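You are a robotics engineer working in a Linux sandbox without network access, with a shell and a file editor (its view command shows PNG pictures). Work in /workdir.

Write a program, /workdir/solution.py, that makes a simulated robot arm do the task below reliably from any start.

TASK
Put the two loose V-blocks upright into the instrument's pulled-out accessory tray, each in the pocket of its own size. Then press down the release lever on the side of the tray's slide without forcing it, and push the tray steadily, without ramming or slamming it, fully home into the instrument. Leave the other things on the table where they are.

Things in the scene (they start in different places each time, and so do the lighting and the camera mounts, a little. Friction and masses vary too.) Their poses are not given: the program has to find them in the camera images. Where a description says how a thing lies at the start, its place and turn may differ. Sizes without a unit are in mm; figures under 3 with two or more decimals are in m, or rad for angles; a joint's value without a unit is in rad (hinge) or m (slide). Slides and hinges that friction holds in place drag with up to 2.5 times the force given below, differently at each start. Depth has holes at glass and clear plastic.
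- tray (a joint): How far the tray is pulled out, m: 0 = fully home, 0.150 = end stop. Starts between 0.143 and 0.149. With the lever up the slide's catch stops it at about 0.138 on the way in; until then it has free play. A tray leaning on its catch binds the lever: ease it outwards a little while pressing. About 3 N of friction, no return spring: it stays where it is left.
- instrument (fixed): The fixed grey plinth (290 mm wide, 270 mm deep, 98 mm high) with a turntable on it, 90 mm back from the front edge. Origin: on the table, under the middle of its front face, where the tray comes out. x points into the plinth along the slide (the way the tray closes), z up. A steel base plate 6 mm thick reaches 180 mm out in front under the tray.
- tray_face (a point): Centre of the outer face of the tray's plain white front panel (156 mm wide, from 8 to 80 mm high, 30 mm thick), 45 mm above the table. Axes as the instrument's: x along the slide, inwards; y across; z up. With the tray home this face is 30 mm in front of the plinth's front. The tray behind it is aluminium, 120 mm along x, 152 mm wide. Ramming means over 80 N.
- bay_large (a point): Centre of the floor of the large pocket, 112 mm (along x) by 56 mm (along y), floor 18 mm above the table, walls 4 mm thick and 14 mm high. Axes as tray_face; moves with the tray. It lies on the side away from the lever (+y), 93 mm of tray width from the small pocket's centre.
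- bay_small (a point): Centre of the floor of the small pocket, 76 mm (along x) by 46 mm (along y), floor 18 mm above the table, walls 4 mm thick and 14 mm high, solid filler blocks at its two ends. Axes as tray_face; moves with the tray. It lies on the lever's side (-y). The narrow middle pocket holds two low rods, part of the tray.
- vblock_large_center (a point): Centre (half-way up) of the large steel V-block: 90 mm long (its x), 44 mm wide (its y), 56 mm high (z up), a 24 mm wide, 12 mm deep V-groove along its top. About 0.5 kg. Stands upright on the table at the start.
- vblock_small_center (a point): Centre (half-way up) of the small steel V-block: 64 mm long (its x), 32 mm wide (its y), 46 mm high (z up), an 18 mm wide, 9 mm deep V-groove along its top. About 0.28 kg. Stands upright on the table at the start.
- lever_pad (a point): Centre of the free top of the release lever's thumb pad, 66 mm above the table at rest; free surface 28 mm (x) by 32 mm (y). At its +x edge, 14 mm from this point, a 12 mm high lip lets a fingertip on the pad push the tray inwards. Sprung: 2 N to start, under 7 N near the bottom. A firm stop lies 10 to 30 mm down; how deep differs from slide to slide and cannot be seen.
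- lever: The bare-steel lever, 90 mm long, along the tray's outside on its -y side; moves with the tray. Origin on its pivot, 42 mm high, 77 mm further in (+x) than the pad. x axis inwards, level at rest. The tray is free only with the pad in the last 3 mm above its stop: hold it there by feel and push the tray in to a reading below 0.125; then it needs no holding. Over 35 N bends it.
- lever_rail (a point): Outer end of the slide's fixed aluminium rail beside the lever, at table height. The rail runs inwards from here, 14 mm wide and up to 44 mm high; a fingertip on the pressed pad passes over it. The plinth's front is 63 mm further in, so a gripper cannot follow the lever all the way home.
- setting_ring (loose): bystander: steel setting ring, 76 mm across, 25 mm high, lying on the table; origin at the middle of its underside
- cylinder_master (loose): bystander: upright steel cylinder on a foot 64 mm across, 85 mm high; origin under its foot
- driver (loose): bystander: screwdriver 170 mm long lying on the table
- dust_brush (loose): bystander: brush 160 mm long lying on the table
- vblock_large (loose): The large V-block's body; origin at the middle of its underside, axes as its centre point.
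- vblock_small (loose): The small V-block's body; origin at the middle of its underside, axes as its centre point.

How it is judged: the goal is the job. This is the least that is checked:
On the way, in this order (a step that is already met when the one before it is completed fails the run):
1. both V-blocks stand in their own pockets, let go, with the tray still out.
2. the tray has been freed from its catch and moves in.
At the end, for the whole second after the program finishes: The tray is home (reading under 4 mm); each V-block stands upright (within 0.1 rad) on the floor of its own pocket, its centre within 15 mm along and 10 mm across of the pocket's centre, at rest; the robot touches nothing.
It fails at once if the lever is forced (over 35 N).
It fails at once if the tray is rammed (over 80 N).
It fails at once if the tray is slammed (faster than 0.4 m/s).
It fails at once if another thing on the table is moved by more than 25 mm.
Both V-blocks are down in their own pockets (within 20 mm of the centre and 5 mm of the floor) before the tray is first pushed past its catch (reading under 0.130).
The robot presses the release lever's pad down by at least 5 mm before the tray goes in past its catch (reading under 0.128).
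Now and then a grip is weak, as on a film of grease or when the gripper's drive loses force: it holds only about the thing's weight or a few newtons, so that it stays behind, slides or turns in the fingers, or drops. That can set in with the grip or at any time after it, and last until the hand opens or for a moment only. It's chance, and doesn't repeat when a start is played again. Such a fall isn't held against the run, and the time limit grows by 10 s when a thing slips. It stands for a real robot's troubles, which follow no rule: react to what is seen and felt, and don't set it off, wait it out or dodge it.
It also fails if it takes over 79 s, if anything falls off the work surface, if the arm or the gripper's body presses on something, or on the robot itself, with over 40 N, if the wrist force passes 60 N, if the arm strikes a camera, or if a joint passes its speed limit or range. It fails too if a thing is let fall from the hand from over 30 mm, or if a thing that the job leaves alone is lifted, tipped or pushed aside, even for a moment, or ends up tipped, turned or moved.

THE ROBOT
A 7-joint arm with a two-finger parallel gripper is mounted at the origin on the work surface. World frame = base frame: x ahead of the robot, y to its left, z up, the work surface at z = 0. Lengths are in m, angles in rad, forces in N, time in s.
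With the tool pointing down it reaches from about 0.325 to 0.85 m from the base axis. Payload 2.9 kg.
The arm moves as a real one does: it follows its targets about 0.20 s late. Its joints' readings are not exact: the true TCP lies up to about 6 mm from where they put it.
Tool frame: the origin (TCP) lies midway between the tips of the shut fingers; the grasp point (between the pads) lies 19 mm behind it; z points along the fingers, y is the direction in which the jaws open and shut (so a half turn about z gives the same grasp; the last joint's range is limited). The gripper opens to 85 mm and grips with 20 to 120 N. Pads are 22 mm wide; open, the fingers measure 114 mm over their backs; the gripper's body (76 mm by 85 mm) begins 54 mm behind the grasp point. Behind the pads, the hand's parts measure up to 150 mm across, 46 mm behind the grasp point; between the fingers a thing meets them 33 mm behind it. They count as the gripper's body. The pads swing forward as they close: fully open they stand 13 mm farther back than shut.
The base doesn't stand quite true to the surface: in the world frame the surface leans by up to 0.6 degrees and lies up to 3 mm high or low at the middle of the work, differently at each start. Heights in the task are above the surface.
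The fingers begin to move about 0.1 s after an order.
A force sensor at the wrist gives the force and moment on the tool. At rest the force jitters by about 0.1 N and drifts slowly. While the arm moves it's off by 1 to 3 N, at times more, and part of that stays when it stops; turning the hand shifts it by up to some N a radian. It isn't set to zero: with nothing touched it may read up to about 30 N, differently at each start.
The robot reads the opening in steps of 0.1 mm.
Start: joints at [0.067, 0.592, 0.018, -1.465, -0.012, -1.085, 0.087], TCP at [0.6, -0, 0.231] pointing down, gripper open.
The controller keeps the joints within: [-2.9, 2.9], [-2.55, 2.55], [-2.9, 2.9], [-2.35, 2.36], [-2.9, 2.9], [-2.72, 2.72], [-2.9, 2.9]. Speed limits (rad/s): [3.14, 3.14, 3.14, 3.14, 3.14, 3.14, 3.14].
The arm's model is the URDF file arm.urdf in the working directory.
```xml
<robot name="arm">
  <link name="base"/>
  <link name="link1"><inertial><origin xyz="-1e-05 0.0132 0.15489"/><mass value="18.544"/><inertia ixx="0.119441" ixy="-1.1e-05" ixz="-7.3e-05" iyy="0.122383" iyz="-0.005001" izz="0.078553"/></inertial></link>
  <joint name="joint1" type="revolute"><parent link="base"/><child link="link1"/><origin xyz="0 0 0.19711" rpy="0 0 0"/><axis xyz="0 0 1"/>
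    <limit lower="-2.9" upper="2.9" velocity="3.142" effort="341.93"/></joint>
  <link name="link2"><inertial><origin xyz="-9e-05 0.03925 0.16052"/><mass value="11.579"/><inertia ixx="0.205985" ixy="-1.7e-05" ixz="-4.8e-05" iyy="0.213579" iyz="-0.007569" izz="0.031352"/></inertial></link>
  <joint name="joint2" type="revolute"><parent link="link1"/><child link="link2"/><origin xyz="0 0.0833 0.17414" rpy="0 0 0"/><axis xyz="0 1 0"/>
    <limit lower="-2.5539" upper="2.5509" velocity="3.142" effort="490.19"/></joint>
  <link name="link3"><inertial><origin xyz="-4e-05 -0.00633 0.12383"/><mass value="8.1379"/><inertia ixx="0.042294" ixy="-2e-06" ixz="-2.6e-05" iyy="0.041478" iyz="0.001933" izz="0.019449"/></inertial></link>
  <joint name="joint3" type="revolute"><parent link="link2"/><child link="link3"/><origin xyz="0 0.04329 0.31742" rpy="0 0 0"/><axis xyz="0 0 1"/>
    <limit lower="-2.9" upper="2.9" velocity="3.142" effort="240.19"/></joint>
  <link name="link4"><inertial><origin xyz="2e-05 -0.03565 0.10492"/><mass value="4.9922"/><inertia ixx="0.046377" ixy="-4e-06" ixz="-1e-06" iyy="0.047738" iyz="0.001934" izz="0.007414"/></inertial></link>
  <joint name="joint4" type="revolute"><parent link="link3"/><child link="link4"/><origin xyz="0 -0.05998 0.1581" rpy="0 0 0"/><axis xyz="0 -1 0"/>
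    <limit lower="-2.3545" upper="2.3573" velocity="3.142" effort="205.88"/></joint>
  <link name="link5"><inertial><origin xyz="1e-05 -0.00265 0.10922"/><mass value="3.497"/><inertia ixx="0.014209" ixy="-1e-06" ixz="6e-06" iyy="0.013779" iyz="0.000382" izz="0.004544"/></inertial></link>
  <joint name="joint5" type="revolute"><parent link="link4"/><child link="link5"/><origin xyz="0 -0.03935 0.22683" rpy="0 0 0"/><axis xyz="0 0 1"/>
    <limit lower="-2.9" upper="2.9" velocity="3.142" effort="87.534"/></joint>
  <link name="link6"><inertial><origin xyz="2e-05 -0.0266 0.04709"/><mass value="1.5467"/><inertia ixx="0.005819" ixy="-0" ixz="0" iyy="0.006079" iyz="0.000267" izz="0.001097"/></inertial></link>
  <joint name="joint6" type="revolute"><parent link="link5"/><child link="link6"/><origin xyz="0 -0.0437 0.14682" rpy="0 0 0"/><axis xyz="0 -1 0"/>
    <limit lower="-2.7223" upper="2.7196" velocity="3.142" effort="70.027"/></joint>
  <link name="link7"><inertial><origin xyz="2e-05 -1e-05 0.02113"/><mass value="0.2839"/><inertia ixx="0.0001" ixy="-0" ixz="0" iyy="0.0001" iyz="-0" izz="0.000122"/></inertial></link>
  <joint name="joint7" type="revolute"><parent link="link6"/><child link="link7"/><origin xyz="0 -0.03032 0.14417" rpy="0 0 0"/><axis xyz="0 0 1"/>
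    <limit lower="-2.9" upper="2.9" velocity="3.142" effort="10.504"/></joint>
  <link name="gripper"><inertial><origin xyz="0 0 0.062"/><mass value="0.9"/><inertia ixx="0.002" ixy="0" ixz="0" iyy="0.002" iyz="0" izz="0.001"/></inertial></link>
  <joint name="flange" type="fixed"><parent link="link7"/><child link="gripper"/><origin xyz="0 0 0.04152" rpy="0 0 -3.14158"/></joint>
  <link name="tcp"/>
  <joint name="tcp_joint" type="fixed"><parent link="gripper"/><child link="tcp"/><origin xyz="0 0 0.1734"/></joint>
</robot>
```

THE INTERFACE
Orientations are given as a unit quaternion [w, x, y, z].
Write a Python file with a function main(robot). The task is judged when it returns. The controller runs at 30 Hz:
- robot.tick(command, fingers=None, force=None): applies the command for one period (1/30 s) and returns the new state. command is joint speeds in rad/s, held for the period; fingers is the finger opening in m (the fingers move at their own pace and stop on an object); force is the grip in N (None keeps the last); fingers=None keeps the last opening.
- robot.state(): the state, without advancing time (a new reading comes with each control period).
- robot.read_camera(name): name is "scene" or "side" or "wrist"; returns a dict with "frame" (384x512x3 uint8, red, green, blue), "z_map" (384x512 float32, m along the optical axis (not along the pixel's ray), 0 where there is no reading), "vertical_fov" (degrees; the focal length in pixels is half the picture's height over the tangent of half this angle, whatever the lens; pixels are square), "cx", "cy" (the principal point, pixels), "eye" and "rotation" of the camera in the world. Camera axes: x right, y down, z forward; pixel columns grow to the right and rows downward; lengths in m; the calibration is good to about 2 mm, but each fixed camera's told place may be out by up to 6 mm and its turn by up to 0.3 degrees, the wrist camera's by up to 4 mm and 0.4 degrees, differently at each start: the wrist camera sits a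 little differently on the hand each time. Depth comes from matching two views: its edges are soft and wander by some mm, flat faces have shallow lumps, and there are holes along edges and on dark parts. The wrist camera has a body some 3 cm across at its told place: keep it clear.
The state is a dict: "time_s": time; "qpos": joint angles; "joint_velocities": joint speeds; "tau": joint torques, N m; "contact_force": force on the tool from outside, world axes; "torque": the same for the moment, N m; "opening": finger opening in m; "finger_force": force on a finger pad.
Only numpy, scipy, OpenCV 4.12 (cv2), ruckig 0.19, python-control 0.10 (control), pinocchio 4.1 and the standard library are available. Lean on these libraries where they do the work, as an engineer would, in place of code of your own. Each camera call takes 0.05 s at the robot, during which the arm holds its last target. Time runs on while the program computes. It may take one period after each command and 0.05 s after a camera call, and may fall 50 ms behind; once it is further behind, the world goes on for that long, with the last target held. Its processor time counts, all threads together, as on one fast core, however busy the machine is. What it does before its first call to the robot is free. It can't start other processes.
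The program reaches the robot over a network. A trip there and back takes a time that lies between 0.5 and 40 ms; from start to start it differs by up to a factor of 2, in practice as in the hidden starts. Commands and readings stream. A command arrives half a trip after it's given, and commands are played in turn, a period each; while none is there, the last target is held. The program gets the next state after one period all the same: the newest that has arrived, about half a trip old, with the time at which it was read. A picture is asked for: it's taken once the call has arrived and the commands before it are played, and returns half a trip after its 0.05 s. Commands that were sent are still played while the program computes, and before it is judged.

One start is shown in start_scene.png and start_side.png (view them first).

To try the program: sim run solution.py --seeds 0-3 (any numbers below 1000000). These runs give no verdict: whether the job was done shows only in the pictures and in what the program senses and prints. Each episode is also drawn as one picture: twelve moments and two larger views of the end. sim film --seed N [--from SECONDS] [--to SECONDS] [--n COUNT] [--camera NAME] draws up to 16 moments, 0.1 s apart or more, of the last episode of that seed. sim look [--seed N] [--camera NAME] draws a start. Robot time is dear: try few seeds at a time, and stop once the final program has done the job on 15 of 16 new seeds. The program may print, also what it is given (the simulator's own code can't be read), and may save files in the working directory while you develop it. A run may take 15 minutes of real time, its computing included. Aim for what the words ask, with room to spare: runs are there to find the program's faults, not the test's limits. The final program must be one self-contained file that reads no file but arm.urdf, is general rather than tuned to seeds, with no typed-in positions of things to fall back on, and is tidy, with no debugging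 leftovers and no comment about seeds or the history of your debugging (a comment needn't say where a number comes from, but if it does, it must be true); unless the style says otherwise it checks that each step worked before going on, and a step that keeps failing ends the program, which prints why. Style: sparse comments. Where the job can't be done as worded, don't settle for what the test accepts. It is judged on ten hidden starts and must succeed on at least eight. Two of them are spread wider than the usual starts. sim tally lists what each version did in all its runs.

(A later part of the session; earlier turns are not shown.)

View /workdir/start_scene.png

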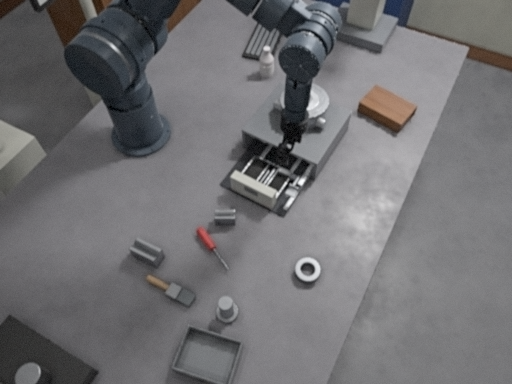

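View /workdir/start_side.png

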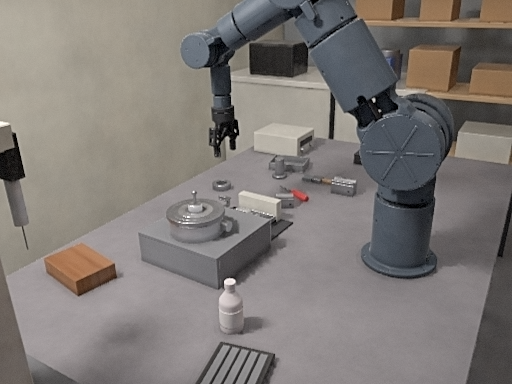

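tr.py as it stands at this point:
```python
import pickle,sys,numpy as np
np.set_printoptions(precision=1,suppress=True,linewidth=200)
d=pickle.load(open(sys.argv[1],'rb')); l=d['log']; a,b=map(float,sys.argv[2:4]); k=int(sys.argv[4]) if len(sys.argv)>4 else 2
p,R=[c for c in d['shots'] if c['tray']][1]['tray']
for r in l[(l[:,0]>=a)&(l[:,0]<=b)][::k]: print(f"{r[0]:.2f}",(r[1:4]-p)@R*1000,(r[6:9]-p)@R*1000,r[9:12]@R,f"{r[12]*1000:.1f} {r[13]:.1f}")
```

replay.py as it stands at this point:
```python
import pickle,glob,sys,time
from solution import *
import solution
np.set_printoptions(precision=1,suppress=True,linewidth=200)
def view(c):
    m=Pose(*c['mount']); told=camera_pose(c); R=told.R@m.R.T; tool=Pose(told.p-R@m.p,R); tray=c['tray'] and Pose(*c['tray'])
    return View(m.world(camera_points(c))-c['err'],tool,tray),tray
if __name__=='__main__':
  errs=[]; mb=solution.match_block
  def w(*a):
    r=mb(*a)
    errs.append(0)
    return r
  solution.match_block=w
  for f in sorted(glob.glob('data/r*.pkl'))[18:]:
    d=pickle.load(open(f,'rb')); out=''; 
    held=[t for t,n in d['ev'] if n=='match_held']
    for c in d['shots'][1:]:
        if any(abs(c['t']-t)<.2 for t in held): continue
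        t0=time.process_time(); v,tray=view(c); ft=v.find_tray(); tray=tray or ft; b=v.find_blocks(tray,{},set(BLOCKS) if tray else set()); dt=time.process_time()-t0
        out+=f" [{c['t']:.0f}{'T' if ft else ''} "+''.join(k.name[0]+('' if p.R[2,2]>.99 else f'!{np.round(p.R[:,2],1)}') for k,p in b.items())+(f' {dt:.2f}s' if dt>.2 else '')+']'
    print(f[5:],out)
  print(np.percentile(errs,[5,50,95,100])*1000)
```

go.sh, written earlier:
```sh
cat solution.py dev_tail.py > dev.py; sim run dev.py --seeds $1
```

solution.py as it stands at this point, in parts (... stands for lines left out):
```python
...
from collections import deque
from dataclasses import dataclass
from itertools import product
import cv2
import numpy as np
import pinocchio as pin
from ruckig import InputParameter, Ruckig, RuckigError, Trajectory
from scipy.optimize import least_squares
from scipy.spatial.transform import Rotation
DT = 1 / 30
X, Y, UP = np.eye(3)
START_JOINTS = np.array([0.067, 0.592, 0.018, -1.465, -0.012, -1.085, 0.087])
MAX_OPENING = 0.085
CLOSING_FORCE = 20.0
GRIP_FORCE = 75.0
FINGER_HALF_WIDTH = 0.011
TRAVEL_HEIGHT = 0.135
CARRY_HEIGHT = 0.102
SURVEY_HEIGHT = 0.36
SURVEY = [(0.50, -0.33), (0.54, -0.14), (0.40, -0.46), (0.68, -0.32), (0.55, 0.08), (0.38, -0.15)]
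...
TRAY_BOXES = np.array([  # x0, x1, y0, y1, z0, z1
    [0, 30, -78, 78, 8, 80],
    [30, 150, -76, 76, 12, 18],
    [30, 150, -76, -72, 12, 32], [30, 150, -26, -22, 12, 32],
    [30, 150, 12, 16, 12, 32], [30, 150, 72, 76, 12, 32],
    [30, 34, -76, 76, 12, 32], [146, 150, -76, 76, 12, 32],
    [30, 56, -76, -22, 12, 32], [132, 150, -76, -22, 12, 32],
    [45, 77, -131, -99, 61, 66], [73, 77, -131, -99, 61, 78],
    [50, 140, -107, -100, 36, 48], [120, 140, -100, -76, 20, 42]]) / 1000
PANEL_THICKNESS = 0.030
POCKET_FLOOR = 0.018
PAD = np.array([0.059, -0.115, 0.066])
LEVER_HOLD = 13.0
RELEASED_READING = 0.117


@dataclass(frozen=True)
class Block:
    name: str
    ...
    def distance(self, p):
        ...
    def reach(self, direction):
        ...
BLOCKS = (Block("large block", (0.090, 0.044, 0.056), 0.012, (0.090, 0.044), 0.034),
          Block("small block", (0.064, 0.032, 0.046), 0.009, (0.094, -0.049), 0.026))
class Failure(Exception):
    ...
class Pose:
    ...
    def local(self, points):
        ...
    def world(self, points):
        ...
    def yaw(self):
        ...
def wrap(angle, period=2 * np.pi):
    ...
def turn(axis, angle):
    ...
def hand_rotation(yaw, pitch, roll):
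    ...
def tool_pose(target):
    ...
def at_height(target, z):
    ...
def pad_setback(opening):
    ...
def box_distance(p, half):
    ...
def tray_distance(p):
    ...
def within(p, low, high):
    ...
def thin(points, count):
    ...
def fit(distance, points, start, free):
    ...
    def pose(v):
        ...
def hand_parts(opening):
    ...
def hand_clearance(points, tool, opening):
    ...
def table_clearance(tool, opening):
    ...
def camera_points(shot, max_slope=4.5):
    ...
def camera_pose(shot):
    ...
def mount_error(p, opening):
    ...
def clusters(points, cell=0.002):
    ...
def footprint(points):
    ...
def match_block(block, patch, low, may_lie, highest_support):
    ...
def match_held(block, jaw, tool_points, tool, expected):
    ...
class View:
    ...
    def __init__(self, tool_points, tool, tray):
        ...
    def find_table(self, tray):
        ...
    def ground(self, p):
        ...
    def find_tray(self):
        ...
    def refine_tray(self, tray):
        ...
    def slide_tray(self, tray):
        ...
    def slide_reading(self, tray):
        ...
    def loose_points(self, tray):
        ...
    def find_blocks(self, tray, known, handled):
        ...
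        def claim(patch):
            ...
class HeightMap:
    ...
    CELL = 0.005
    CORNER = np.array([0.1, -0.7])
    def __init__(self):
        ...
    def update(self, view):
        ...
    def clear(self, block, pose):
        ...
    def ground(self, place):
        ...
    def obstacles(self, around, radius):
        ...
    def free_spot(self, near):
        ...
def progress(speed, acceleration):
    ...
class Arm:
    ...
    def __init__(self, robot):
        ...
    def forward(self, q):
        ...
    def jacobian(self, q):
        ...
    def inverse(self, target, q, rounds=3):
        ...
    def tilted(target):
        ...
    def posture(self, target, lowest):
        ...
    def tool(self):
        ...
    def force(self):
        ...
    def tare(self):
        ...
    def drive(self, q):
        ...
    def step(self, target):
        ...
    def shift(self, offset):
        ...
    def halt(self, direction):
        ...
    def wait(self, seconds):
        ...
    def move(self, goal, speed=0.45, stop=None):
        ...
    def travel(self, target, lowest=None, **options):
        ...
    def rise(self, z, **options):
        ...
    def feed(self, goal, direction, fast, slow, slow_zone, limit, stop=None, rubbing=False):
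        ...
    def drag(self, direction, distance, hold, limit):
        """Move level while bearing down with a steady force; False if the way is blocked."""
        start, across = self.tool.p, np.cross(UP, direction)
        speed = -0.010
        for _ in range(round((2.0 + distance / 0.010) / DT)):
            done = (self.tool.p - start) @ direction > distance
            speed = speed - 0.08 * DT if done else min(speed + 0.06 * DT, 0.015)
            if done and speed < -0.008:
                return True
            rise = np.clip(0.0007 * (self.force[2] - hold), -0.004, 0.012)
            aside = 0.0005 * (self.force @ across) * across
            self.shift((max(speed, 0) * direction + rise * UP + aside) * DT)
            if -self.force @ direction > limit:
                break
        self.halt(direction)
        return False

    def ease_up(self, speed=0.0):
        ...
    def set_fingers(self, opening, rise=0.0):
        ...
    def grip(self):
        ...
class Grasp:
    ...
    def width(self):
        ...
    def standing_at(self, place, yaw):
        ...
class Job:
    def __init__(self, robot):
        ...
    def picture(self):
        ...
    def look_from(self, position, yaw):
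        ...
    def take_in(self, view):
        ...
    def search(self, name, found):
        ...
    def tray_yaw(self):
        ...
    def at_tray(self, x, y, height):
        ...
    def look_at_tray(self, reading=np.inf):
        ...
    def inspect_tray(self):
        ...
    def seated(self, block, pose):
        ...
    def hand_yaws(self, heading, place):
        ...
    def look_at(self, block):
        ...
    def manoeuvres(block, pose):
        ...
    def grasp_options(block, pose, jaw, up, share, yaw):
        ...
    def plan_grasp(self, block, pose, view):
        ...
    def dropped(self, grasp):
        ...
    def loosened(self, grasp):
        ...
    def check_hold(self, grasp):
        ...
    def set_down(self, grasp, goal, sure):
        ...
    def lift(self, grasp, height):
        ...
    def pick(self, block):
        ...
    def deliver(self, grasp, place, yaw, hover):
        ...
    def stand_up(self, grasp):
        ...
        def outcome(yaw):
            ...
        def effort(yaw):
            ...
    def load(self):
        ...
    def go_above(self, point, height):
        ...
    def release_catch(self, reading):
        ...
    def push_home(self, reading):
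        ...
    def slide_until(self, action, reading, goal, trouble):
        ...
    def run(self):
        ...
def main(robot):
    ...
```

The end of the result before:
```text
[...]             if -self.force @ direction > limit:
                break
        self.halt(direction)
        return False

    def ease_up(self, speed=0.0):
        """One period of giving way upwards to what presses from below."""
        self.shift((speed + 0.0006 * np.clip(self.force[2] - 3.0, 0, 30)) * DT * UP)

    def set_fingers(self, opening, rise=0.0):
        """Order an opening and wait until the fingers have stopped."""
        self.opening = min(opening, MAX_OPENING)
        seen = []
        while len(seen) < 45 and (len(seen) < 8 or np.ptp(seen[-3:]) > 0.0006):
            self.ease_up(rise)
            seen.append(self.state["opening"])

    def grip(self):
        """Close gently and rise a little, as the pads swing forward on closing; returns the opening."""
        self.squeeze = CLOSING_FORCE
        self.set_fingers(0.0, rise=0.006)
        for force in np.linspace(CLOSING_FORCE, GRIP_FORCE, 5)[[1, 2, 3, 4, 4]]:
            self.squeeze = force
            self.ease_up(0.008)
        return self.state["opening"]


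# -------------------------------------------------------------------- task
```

```bash
cd /workdir; python3 tr.py data/r26542023.pkl 17.5 21 3;echo; python3 tr.py data/r26538802.pkl 14 17.2 3
```

```text
17.52 [  57.6 -116.5   40.4] [  62.2 -113.6   40.4] [-3.8 -2.7  6.6] -0.0 3.4
17.62 [  57.3 -116.5   39.6] [  62.2 -113.6   39.9] [-2.9 -1.5 10.8] -0.0 5.0
17.73 [  57.6 -116.6   39.6] [  62.1 -113.6   39.5] [-1.9 -0.7 15.2] -0.0 6.8
17.82 [  57.6 -116.6   39.8] [  62.1 -113.7   39.4] [-1.2 -0.2 16. ] -0.0 7.1
17.93 [  57.8 -116.6   40.1] [  62.  -113.7   39.2] [-0.7  0.2 17.4] -0.0 7.6
18.02 [  58.6 -116.6   40.4] [  62.  -113.7   39.2] [-0.4  0.1 17.3] -0.0 7.4
18.12 [  59.9 -116.6   40.7] [  62.  -113.6   39.2] [-0.2 -0.2 16.7] -0.0 7.1
18.23 [  61.4 -116.6   40.9] [  62.  -113.6   39.3] [ 0.1 -0.7 16.2] -0.0 6.8
18.32 [  62.9 -116.6   41.2] [  62.  -113.6   39.3] [ 0.5 -1.2 15.7] -0.0 6.7
18.43 [  64.4 -116.7   41.3] [  62.1 -113.6   39.4] [-2.9 -1.4 14.1] -0.0 7.3
18.52 [  65.9 -116.8   41.4] [  62.2 -113.6   39.5] [-6.1 -1.7 13.1] -0.0 7.8
18.62 [  67.4 -116.8   41.3] [  62.5 -113.6   39.8] [-8.5 -1.2 12.2] -0.0 8.2
18.73 [  68.9 -116.9   41.3] [  63.6 -113.6   39.8] [-8.  -0.6 12. ] -0.0 8.1
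18.82 [  70.4 -116.9   41.2] [  65.2 -113.7   39.7] [-8.1  0.4 12.4] -0.0 8.2
18.93 [  71.9 -116.9   41.2] [  66.6 -113.7   39.7] [-8.2  1.4 12.1] -0.0 8.3
19.02 [  73.4 -116.8   41.1] [  67.9 -113.9   39.7] [-8.4  3.9 12.8] 0.0 8.5
19.12 [  74.9 -116.5   41.1] [  69.  -113.9   39.7] [-8.7  4.7 12.8] 0.0 8.5
19.23 [  76.4 -116.3   41.1] [  70.4 -114.    39.7] [-8.5  5.8 12.9] 0.0 8.6
19.32 [  77.9 -116.    41.1] [  71.8 -114.    39.7] [-8.2  6.4 13.2] 0.0 8.6
19.43 [  79.4 -115.7   41.1] [  73.1 -114.    39.5] [-9.6  6.2 15.5] 0.0 9.8
19.52 [  80.9 -115.4   41.3] [  74.  -113.9   39.4] [-10.4   5.2  17. ] 0.0 10.4
19.62 [  82.4 -115.1   41.7] [  75.3 -113.9   39.3] [-10.8   4.5  18.4] 0.0 11.2
19.73 [  83.9 -114.9   42.1] [  76.5 -113.8   39.2] [-11.1   3.4  19.7] 0.0 11.8
19.82 [  85.4 -114.8   42.6] [  77.8 -113.8   39.1] [-11.9   2.6  21. ] 0.0 12.4
19.93 [  86.9 -114.6   43.2] [  79.2 -113.7   39. ] [-12.3   1.7  22.2] -0.0 12.8
20.02 [  88.4 -114.6   43.8] [  80.5 -113.7   39. ] [-12.5   1.1  23. ] -0.0 13.2
20.12 [  89.9 -114.5   44.5] [  82.  -113.6   39. ] [-12.7   0.1  22.8] -0.0 13.3
20.23 [  91.4 -114.5   45.1] [  84.3 -113.6   39.4] [-10.5   0.   16.9] -0.0 10.6
20.32 [  92.9 -114.5   45.3] [  86.7 -113.6   39.6] [-8.9 -0.8 13.5] -0.0 9.0
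20.43 [  93.6 -114.6   45.3] [  88.7 -113.6   39.7] [-8.3 -1.1 12.2] -0.0 8.3
20.52 [  93.6 -114.6   45.2] [  90.3 -113.6   39.8] [-8.1 -0.9 11.6] -0.0 8.0
20.62 [  93.5 -114.6   45.6] [  91.  -113.6   39.7] [-7.8 -0.9 11.7] -0.0 8.0
20.73 [  92.5 -114.4   50.7] [  91.2 -113.6   39.8] [-7.9 -0.8 11.8] -0.0 8.0
20.82 [  90.9 -114.1   58.6] [  91.5 -113.6   40.5] [-5.9  0.1  5.3] -0.0 5.1
20.93 [  89.4 -113.7   66.2] [  91.9 -114.1   44.3] [-3.   4.5  3.7] -0.0 2.6

14.00 [  61.6 -113.6   51.2] [  63.  -113.9   52.8] [-4.1 -1.   4.2] -0.0 2.5
14.10 [  61.4 -113.6   50.4] [  62.9 -113.9   52.1] [-3.8 -1.   6.8] -0.0 3.7
14.20 [  61.1 -113.6   49.7] [  62.8 -114.    51.8] [-3.3  0.5 10.9] -0.0 5.7
14.30 [  61.6 -113.6   50.9] [  62.8 -114.    51.6] [-3.   1.5 15. ] -0.0 7.6
14.40 [  61.6 -113.5   51. ] [  62.8 -114.    51.6] [-2.7  1.3 14.2] -0.0 7.2
14.50 [  61.8 -113.5   51.1] [  62.8 -114.    51.6] [-2.4  1.2 13.8] -0.0 7.0
14.60 [  62.6 -113.4   51.1] [  62.8 -114.    51.6] [-2.1  1.1 13.7] -0.0 6.9
14.70 [  64.  -113.3   51.2] [  62.8 -114.    51.6] [-1.8  1.1 13.5] -0.0 6.8
14.80 [  65.5 -113.3   51.2] [  62.8 -114.    51.6] [-2.   0.7 13.4] -0.0 6.7
14.90 [  67.  -113.3   51.2] [  62.9 -113.9   51.8] [-5.6 -0.9 11.6] -0.0 6.2
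15.00 [  68.5 -113.3   51.1] [  63.1 -113.9   51.9] [-8.3 -1.8 10.7] -0.0 6.2
15.10 [  70.  -113.4   50.9] [  63.8 -113.8   51.9] [-8.8 -3.  10.7] -0.0 6.2
15.20 [  71.5 -113.6   50.9] [  64.5 -113.7   51.5] [-10.6  -4.5  16.4] -0.0 9.3
15.30 [  73.  -113.9   51.2] [  64.8 -113.6   51.4] [-12.   -5.5  19.2] -0.0 10.8
15.40 [  74.5 -114.1   51.7] [  65.8 -113.5   51.3] [-12.3  -6.1  20.2] -0.0 11.4
15.50 [  76.  -114.4   52.2] [  67.4 -113.7   51.4] [-12.3  -3.1  19.7] -0.0 11.0
15.60 [  77.5 -114.5   52.6] [  69.  -113.9   51.4] [-12.2  -0.9  19.4] -0.0 10.9
15.70 [  79.  -114.5   53.1] [  70.6 -114.    51.5] [-12.1   0.9  18.9] -0.0 10.5
15.80 [  80.5 -114.4   53.5] [  72.4 -114.    51.6] [-12.1   2.4  17.4] 0.0 9.9
15.90 [  82.  -114.3   53.7] [  74.1 -113.9   51.8] [-10.6   0.4  14.5] -0.0 8.1
16.00 [  83.5 -114.3   53.8] [  76.1 -113.9   51.9] [-9.4  0.4 12.6] -0.0 7.2
16.10 [  85.  -114.3   53.7] [  77.8 -113.9   52. ] [-8.9  0.  11.2] -0.0 6.6
16.20 [  86.5 -114.3   53.6] [  79.4 -113.8   52. ] [-8.9 -0.4 11.2] -0.0 6.5
16.30 [  88.  -114.3   53.4] [  80.8 -113.8   52. ] [-9.4 -0.  11.5] -0.0 6.8
16.40 [  89.5 -114.3   53.4] [  82.2 -113.8   51.9] [-9.6  0.2 12.4] -0.0 7.2
16.50 [  91.  -114.2   53.4] [  83.7 -113.8   51.9] [-10.1   0.4  13.2] -0.0 7.6
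16.60 [  92.5 -114.2   53.4] [  85.1 -113.8   51.8] [-9.9  0.1 13.8] -0.0 7.8
16.70 [  93.7 -114.2   53.4] [  86.6 -113.8   51.8] [-10.   -0.   13.6] -0.0 7.9
16.80 [  94.1 -114.2   53.5] [  88.1 -113.8   51.9] [-9.7  0.3 13.9] -0.0 7.9
16.90 [  94.1 -114.2   53.5] [  89.2 -113.8   51.9] [-9.7 -0.  13.8] -0.0 7.8
17.00 [  93.6 -114.2   54.9] [  89.8 -113.8   51.9] [-9.7 -0.  13.6] -0.0 7.7
17.10 [  91.3 -114.    61.4] [  89.9 -113.7   51.9] [-9.  -0.9 12.5] -0.0 7.2
17.20 [  88.5 -113.9   68.7] [  90.  -113.5   52.1] [-7.1 -5.3 10. ] -0.0 5.6
```

```bash
cd /workdir; python3 - <<'E'
s=open('solution.py').read()
a="            rise = np.clip(0.0007 * (self.force[2] - hold), -0.004, 0.012)\n"
assert a in s
s=s.replace(a,"            excess = self.force[2] - hold\n            rise = np.clip(0.0007 * excess + 0.001 * max(excess - 2.5, 0), -0.004, 0.018)\n").replace("LEVER_HOLD = 13.0","LEVER_HOLD = 12.5")
open('solution.py','w').write(s)
E
sim run solution.py --seeds 200-207
```

```text
seed 200: ran (54.97 s, 0.23 s of it while the program computed)
  peaks (forces smoothed over 0.04 s; joint_speed as a share of its limit): {'wrist_N': 27.26, 'joint_speed': 0.4}
  printed:
    done: both blocks are in their pockets and the tray is home
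seed 201: ran (50.54 s, 0.24 s of it while the program computed)
  peaks (forces smoothed over 0.04 s; joint_speed as a share of its limit): {'wrist_N': 22.4, 'joint_speed': 0.62}
  printed:
    done: both blocks are in their pockets and the tray is home
seed 202: ran (46.83 s, 0.28 s of it while the program computed)
  peaks (forces smoothed over 0.04 s; joint_speed as a share of its limit): {'wrist_N': 25.31, 'joint_speed': 0.5}
  printed:
    done: both blocks are in their pockets and the tray is home
seed 203: ran (48.04 s, 0.33 s of it while the program computed)
  peaks (forces smoothed over 0.04 s; joint_speed as a share of its limit): {'wrist_N': 30.8, 'joint_speed': 0.46}
  printed:
    done: both blocks are in their pockets and the tray is home
seed 204: ran (50.38 s, 0.27 s of it while the program computed)
  peaks (forces smoothed over 0.04 s; joint_speed as a share of its limit): {'wrist_N': 27.83, 'joint_speed': 0.52}
  printed:
    done: both blocks are in their pockets and the tray is home
seed 205: ran (51.29 s, 0.23 s of it while the program computed)
  peaks (forces smoothed over 0.04 s; joint_speed as a share of its limit): {'wrist_N': 19.93, 'joint_speed': 0.51}
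  printed:
    done: both blocks are in their pockets and the tray is home
seed 206: ran (47.76 s, 0.24 s of it while the program computed)
  peaks (forces smoothed over 0.04 s; joint_speed as a share of its limit): {'wrist_N': 22.29, 'joint_speed': 0.63}
  printed:
    done: both blocks are in their pockets and the tray is home
seed 207: ran (46.32 s, 0.34 s of it while the program computed)
  peaks (forces smoothed over 0.04 s; joint_speed as a share of its limit): {'wrist_N': 22.33, 'joint_speed': 0.62}
  printed:
    done: both blocks are in their pockets and the tray is home
seed 200 drawn, picture: /workdir/pics/film_60_200.png
seed 201 drawn, picture: /workdir/pics/film_60_201.png
seed 202 drawn, picture: /workdir/pics/film_60_202.png
seed 203 drawn, picture: /workdir/pics/film_60_203.png
seed 204 drawn, picture: /workdir/pics/film_60_204.png
seed 205 drawn, picture: /workdir/pics/film_60_205.png
seed 206 drawn, picture: /workdir/pics/film_60_206.png
seed 207 drawn, picture: /workdir/pics/film_60_207.png
8 run
```

```bash
cd /workdir; sim run solution.py --seeds 208-215
```

View /workdir/pics/film_60_200.png

```text
seed 208: ran (53.92 s, 0.3 s of it while the program computed)
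  peaks (forces smoothed over 0.04 s; joint_speed as a share of its limit): {'wrist_N': 18.14, 'joint_speed': 0.57}
  printed:
    the small block slips: putting it back to grip it anew
    done: both blocks are in their pockets and the tray is home
seed 209: ran (46.33 s, 0.34 s of it while the program computed)
  peaks (forces smoothed over 0.04 s; joint_speed as a share of its limit): {'wrist_N': 20.58, 'joint_speed': 0.43}
  printed:
    done: both blocks are in their pockets and the tray is home
seed 210: ran (50.48 s, 0.23 s of it while the program computed)
  peaks (forces smoothed over 0.04 s; joint_speed as a share of its limit): {'wrist_N': 22.4, 'joint_speed': 0.33}
  printed:
    done: both blocks are in their pockets and the tray is home
seed 211: ran (47.08 s, 0.34 s of it while the program computed)
  peaks (forces smoothed over 0.04 s; joint_speed as a share of its limit): {'wrist_N': 21.12, 'joint_speed': 0.46}
  printed:
    done: both blocks are in their pockets and the tray is home
seed 212: ran (45.79 s, 0.24 s of it while the program computed)
  peaks (forces smoothed over 0.04 s; joint_speed as a share of its limit): {'wrist_N': 21.84, 'joint_speed': 0.49}
  printed:
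    done: both blocks are in their pockets and the tray is home
seed 213: ran (45.82 s, 0.26 s of it while the program computed)
  peaks (forces smoothed over 0.04 s; joint_speed as a share of its limit): {'wrist_N': 30.03, 'joint_speed': 0.67}
  printed:
    done: both blocks are in their pockets and the tray is home
seed 214: ran (45.99 s, 0.23 s of it while the program computed)
  peaks (forces smoothed over 0.04 s; joint_speed as a share of its limit): {'wrist_N': 29.2, 'joint_speed': 0.58}
  printed:
    done: both blocks are in their pockets and the tray is home
seed 215: ran (49.23 s, 0.26 s of it while the program computed)
  peaks (forces smoothed over 0.04 s; joint_speed as a share of its limit): {'wrist_N': 21.33, 'joint_speed': 0.58}
  printed:
    done: both blocks are in their pockets and the tray is home
seed 208 drawn, picture: /workdir/pics/film_68_208.png
seed 209 drawn, picture: /workdir/pics/film_68_209.png
seed 210 drawn, picture: /workdir/pics/film_68_210.png
seed 211 drawn, picture: /workdir/pics/film_68_211.png
seed 212 drawn, picture: /workdir/pics/film_68_212.png
seed 213 drawn, picture: /workdir/pics/film_68_213.png
seed 214 drawn, picture: /workdir/pics/film_68_214.png
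seed 215 drawn, picture: /workdir/pics/film_68_215.png
8 run
```

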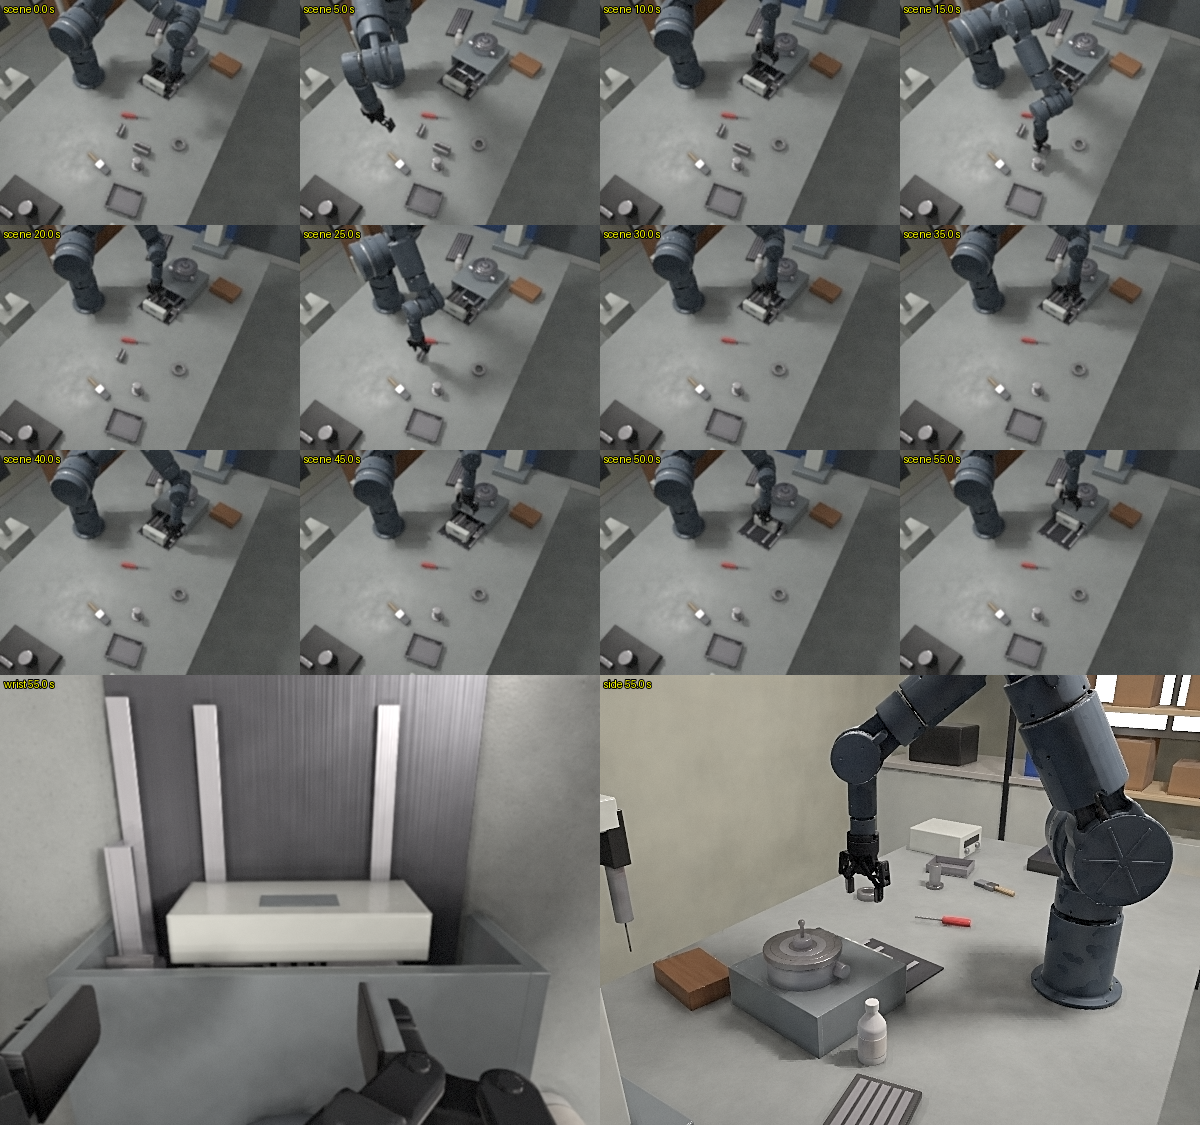

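```bash
cd /workdir; python3 - <<'E'
import cv2,glob,numpy as np
T=[]
for s in range(200,216):
    im=cv2.imread(glob.glob(f'pics/film_6*_{s}.png')[0]); g=lambda x:cv2.cvtColor(x,cv2.COLOR_BGR2GRAY)[45:220,55:230]
    a,b=g(im[:225,:300]),g(im[450:675,900:])
    T.append(np.hstack([cv2.resize(np.dstack([b,b,a]),(250,250)),cv2.resize(im[675:,60:560],(250,250))]))
cv2.imwrite('m.png',np.vstack([np.hstack(T[i:i+4]) for i in range(0,16,4)]))
E
sim tally | tail -8; grep -n -i -E "seed|debug|pickle|open\(" solution.py; awk 'length>120' solution.py
```

View /workdir/m.png

```text
version 13, dev_9.py: 1 runs, on seeds 9; peak wrist force 14 N, highest fall 19 mm, largest shift of a thing to be left alone 0 mm
version 14, dev_2.py: 1 runs, on seeds 2; peak wrist force 45 N, highest fall 11 mm, largest shift of a thing to be left alone 0 mm
version 15, dev_14.py: 1 runs, on seeds 14; peak wrist force 40 N, highest fall 63 mm, largest shift of a thing to be left alone 55 mm
version 16, dev_9.py: 1 runs, on seeds 9; peak wrist force 21 N, highest fall 19 mm, largest shift of a thing to be left alone 0 mm
version 17, dev_2.py: 1 runs, on seeds 2; peak wrist force 30 N, highest fall 16 mm, largest shift of a thing to be left alone 0 mm
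version 18, dev.py: 8 runs, on seeds 100-107; peak wrist force 32 N, highest fall 0 mm, largest shift of a thing to be left alone 0 mm
version 19, dev_b.py: 4 runs, on seeds 7,102-104; peak wrist force 27 N, highest fall 0 mm, largest shift of a thing to be left alone 0 mm
version 20, solution.py as it stands: 16 runs, on seeds 200-215; peak wrist force 31 N, highest fall 0 mm, largest shift of a thing to be left alone 0 mm
```

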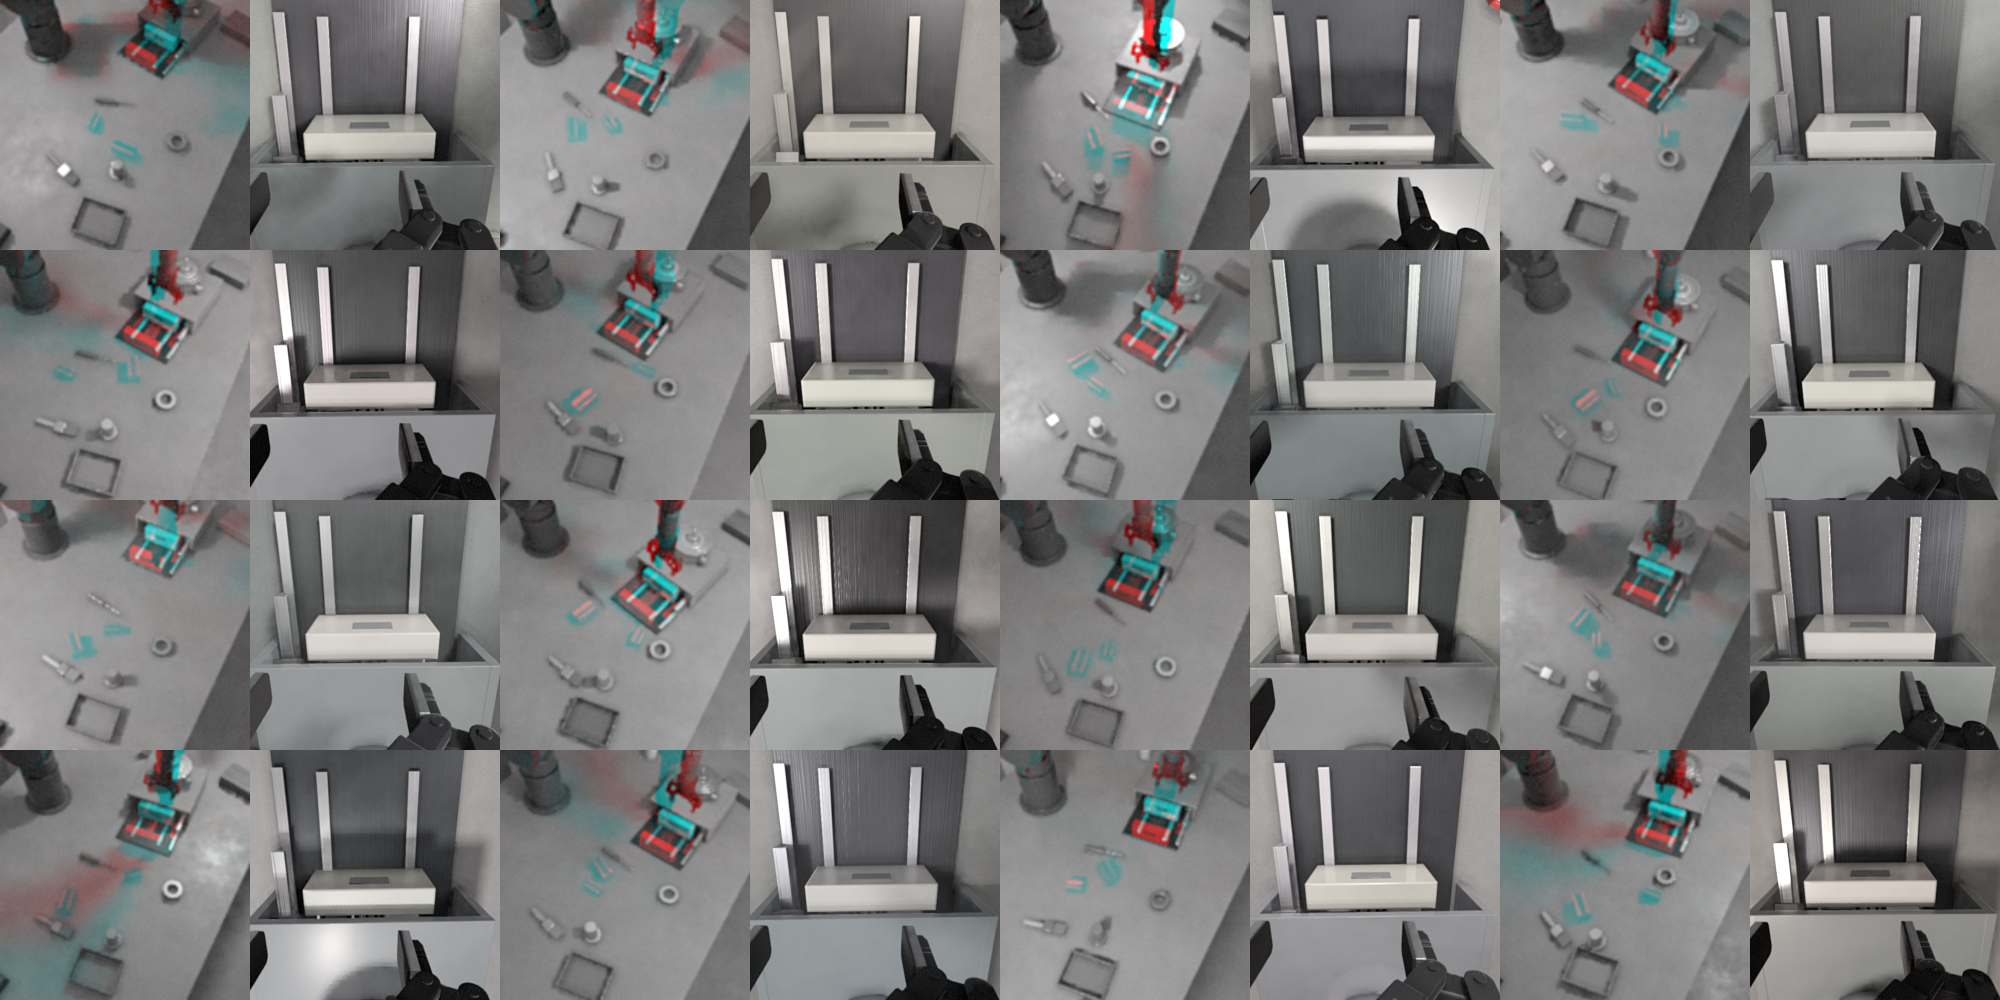

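```bash
cd /workdir; sim tally | cut -c1-200; python3 - <<'E'
from replay import *
d=pickle.load(open('data/r26224031.pkl','rb'))
for c in d['shots'][1:]:
    f=c['frame'].astype(int); red=(f[...,0]>f[...,1]+70)&(f[...,0]>2*f[...,1])&(c['z_map']>0)
    if red.sum()>150:
        cc=dict(c,z_map=np.where(red,c['z_map'],0).astype(np.float32)); P=camera_pose(c).world(camera_points(cc,1e9)); print(round(c['t'],1),red.sum(),P.mean(0)*1000)
E
```

```text
versions 1-8: 31 runs
version 9, dev_1.py: 1 runs, on seeds 1; peak wrist force 43 N, highest fall 63 mm, largest shift of a thing to be left alone 106 mm
version 10, dev_5.py: 1 runs, on seeds 5; peak wrist force 29 N, highest fall 81 mm, largest shift of a thing to be left alone 0 mm
version 11, dev_9.py: 1 runs, on seeds 9; peak wrist force 47 N, highest fall 81 mm, largest shift of a thing to be left alone 0 mm
version 12, dev_13.py: 1 runs, on seeds 13; peak wrist force 33 N, highest fall 20 mm, largest shift of a thing to be left alone 0 mm
version 13, dev_9.py: 1 runs, on seeds 9; peak wrist force 14 N, highest fall 19 mm, largest shift of a thing to be left alone 0 mm
version 14, dev_2.py: 1 runs, on seeds 2; peak wrist force 45 N, highest fall 11 mm, largest shift of a thing to be left alone 0 mm
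version 15, dev_14.py: 1 runs, on seeds 14; peak wrist force 40 N, highest fall 63 mm, largest shift of a thing to be left alone 55 mm
version 16, dev_9.py: 1 runs, on seeds 9; peak wrist force 21 N, highest fall 19 mm, largest shift of a thing to be left alone 0 mm
version 17, dev_2.py: 1 runs, on seeds 2; peak wrist force 30 N, highest fall 16 mm, largest shift of a thing to be left alone 0 mm
version 18, dev.py: 8 runs, on seeds 100-107; peak wrist force 32 N, highest fall 0 mm, largest shift of a thing to be left alone 0 mm
version 19, dev_b.py: 4 runs, on seeds 7,102-104; peak wrist force 27 N, highest fall 0 mm, largest shift of a thing to be left alone 0 mm
version 20, solution.py as it stands: 16 runs, on seeds 200-215; peak wrist force 31 N, highest fall 0 mm, largest shift of a thing to be left alone 0 mm
4.0 723 [ 418.6 -137.7   24.4]
17.9 3389 [ 415.  -137.8   23.9]
21.6 3440 [ 407.9 -140.6   23.4]
23.0 1470 [ 400.2 -138.    25. ]
26.1 1162 [ 423.6 -146.8   26. ]
27.1 1017 [ 424.3 -148.2   25.6]
28.9 680 [ 422.  -154.8   22.9]
30.4 442 [ 430.5 -150.    24. ]
34.2 1357 [ 438.4 -145.    25.2]
42.4 1409 [ 437.9 -145.1   25.6]
54.1 2591 [ 421.7 -153.8   23.3]
```

```bash
cd /workdir; python3 - <<'E'
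from replay import *
d=pickle.load(open('data/r25476197.pkl','rb'))
for c in d['shots'][1:]:
    f=c['frame'].astype(int); red=(f[...,0]>f[...,1]+50)&(f[...,0]>1.7*f[...,1])&(c['z_map']>0)
    if red.sum()>40:
        cc=dict(c,z_map=np.where(red,c['z_map'],0).astype(np.float32)); P=camera_pose(c).world(camera_points(cc,1e9)); print(round(c['t'],1),red.sum(),P.mean(0)*1000)
E
mkdir -p dev; mv an?.py base.py bind_tail.py dbg*.py dev*.py drop* go.sh m*.png o*.txt pk.py probe?.py replay.py sd.py t1.py tr.py v.py data dev/; rm -rf __pycache__; ls; sim tally | tail -1
```

```text
3.9 659 [ 361.1 -129.1   27.1]
5.3 257 [ 395.7 -139.8   20.2]
10.4 3437 [326.6 -45.4  25.8]
11.9 2320 [326.5 -35.2  24.5]
13.4 1364 [325.3 -42.4  26.8]
14.7 961 [326.3 -46.4  25.9]
16.1 2219 [319.4 -49.2  27.7]
21.4 2069 [317.5 -47.2  26.6]
25.3 2612 [319.7 -49.7  25.7]
27.5 2249 [329.  -32.5  22.7]
31.3 2084 [325.8 -33.4  24.4]
43.1 2064 [327.3 -34.4  24.3]
53.1 2440 [326.4 -34.8  24.6]
61.8 124 [311.6 -16.   18.9]
arm.urdf
dev
pics
solution.py
start_scene.png
start_side.png
version 20, solution.py as it stands: 16 runs, on seeds 200-215; peak wrist force 31 N, highest fall 0 mm, largest shift of a thing to be left alone 0 mm
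```

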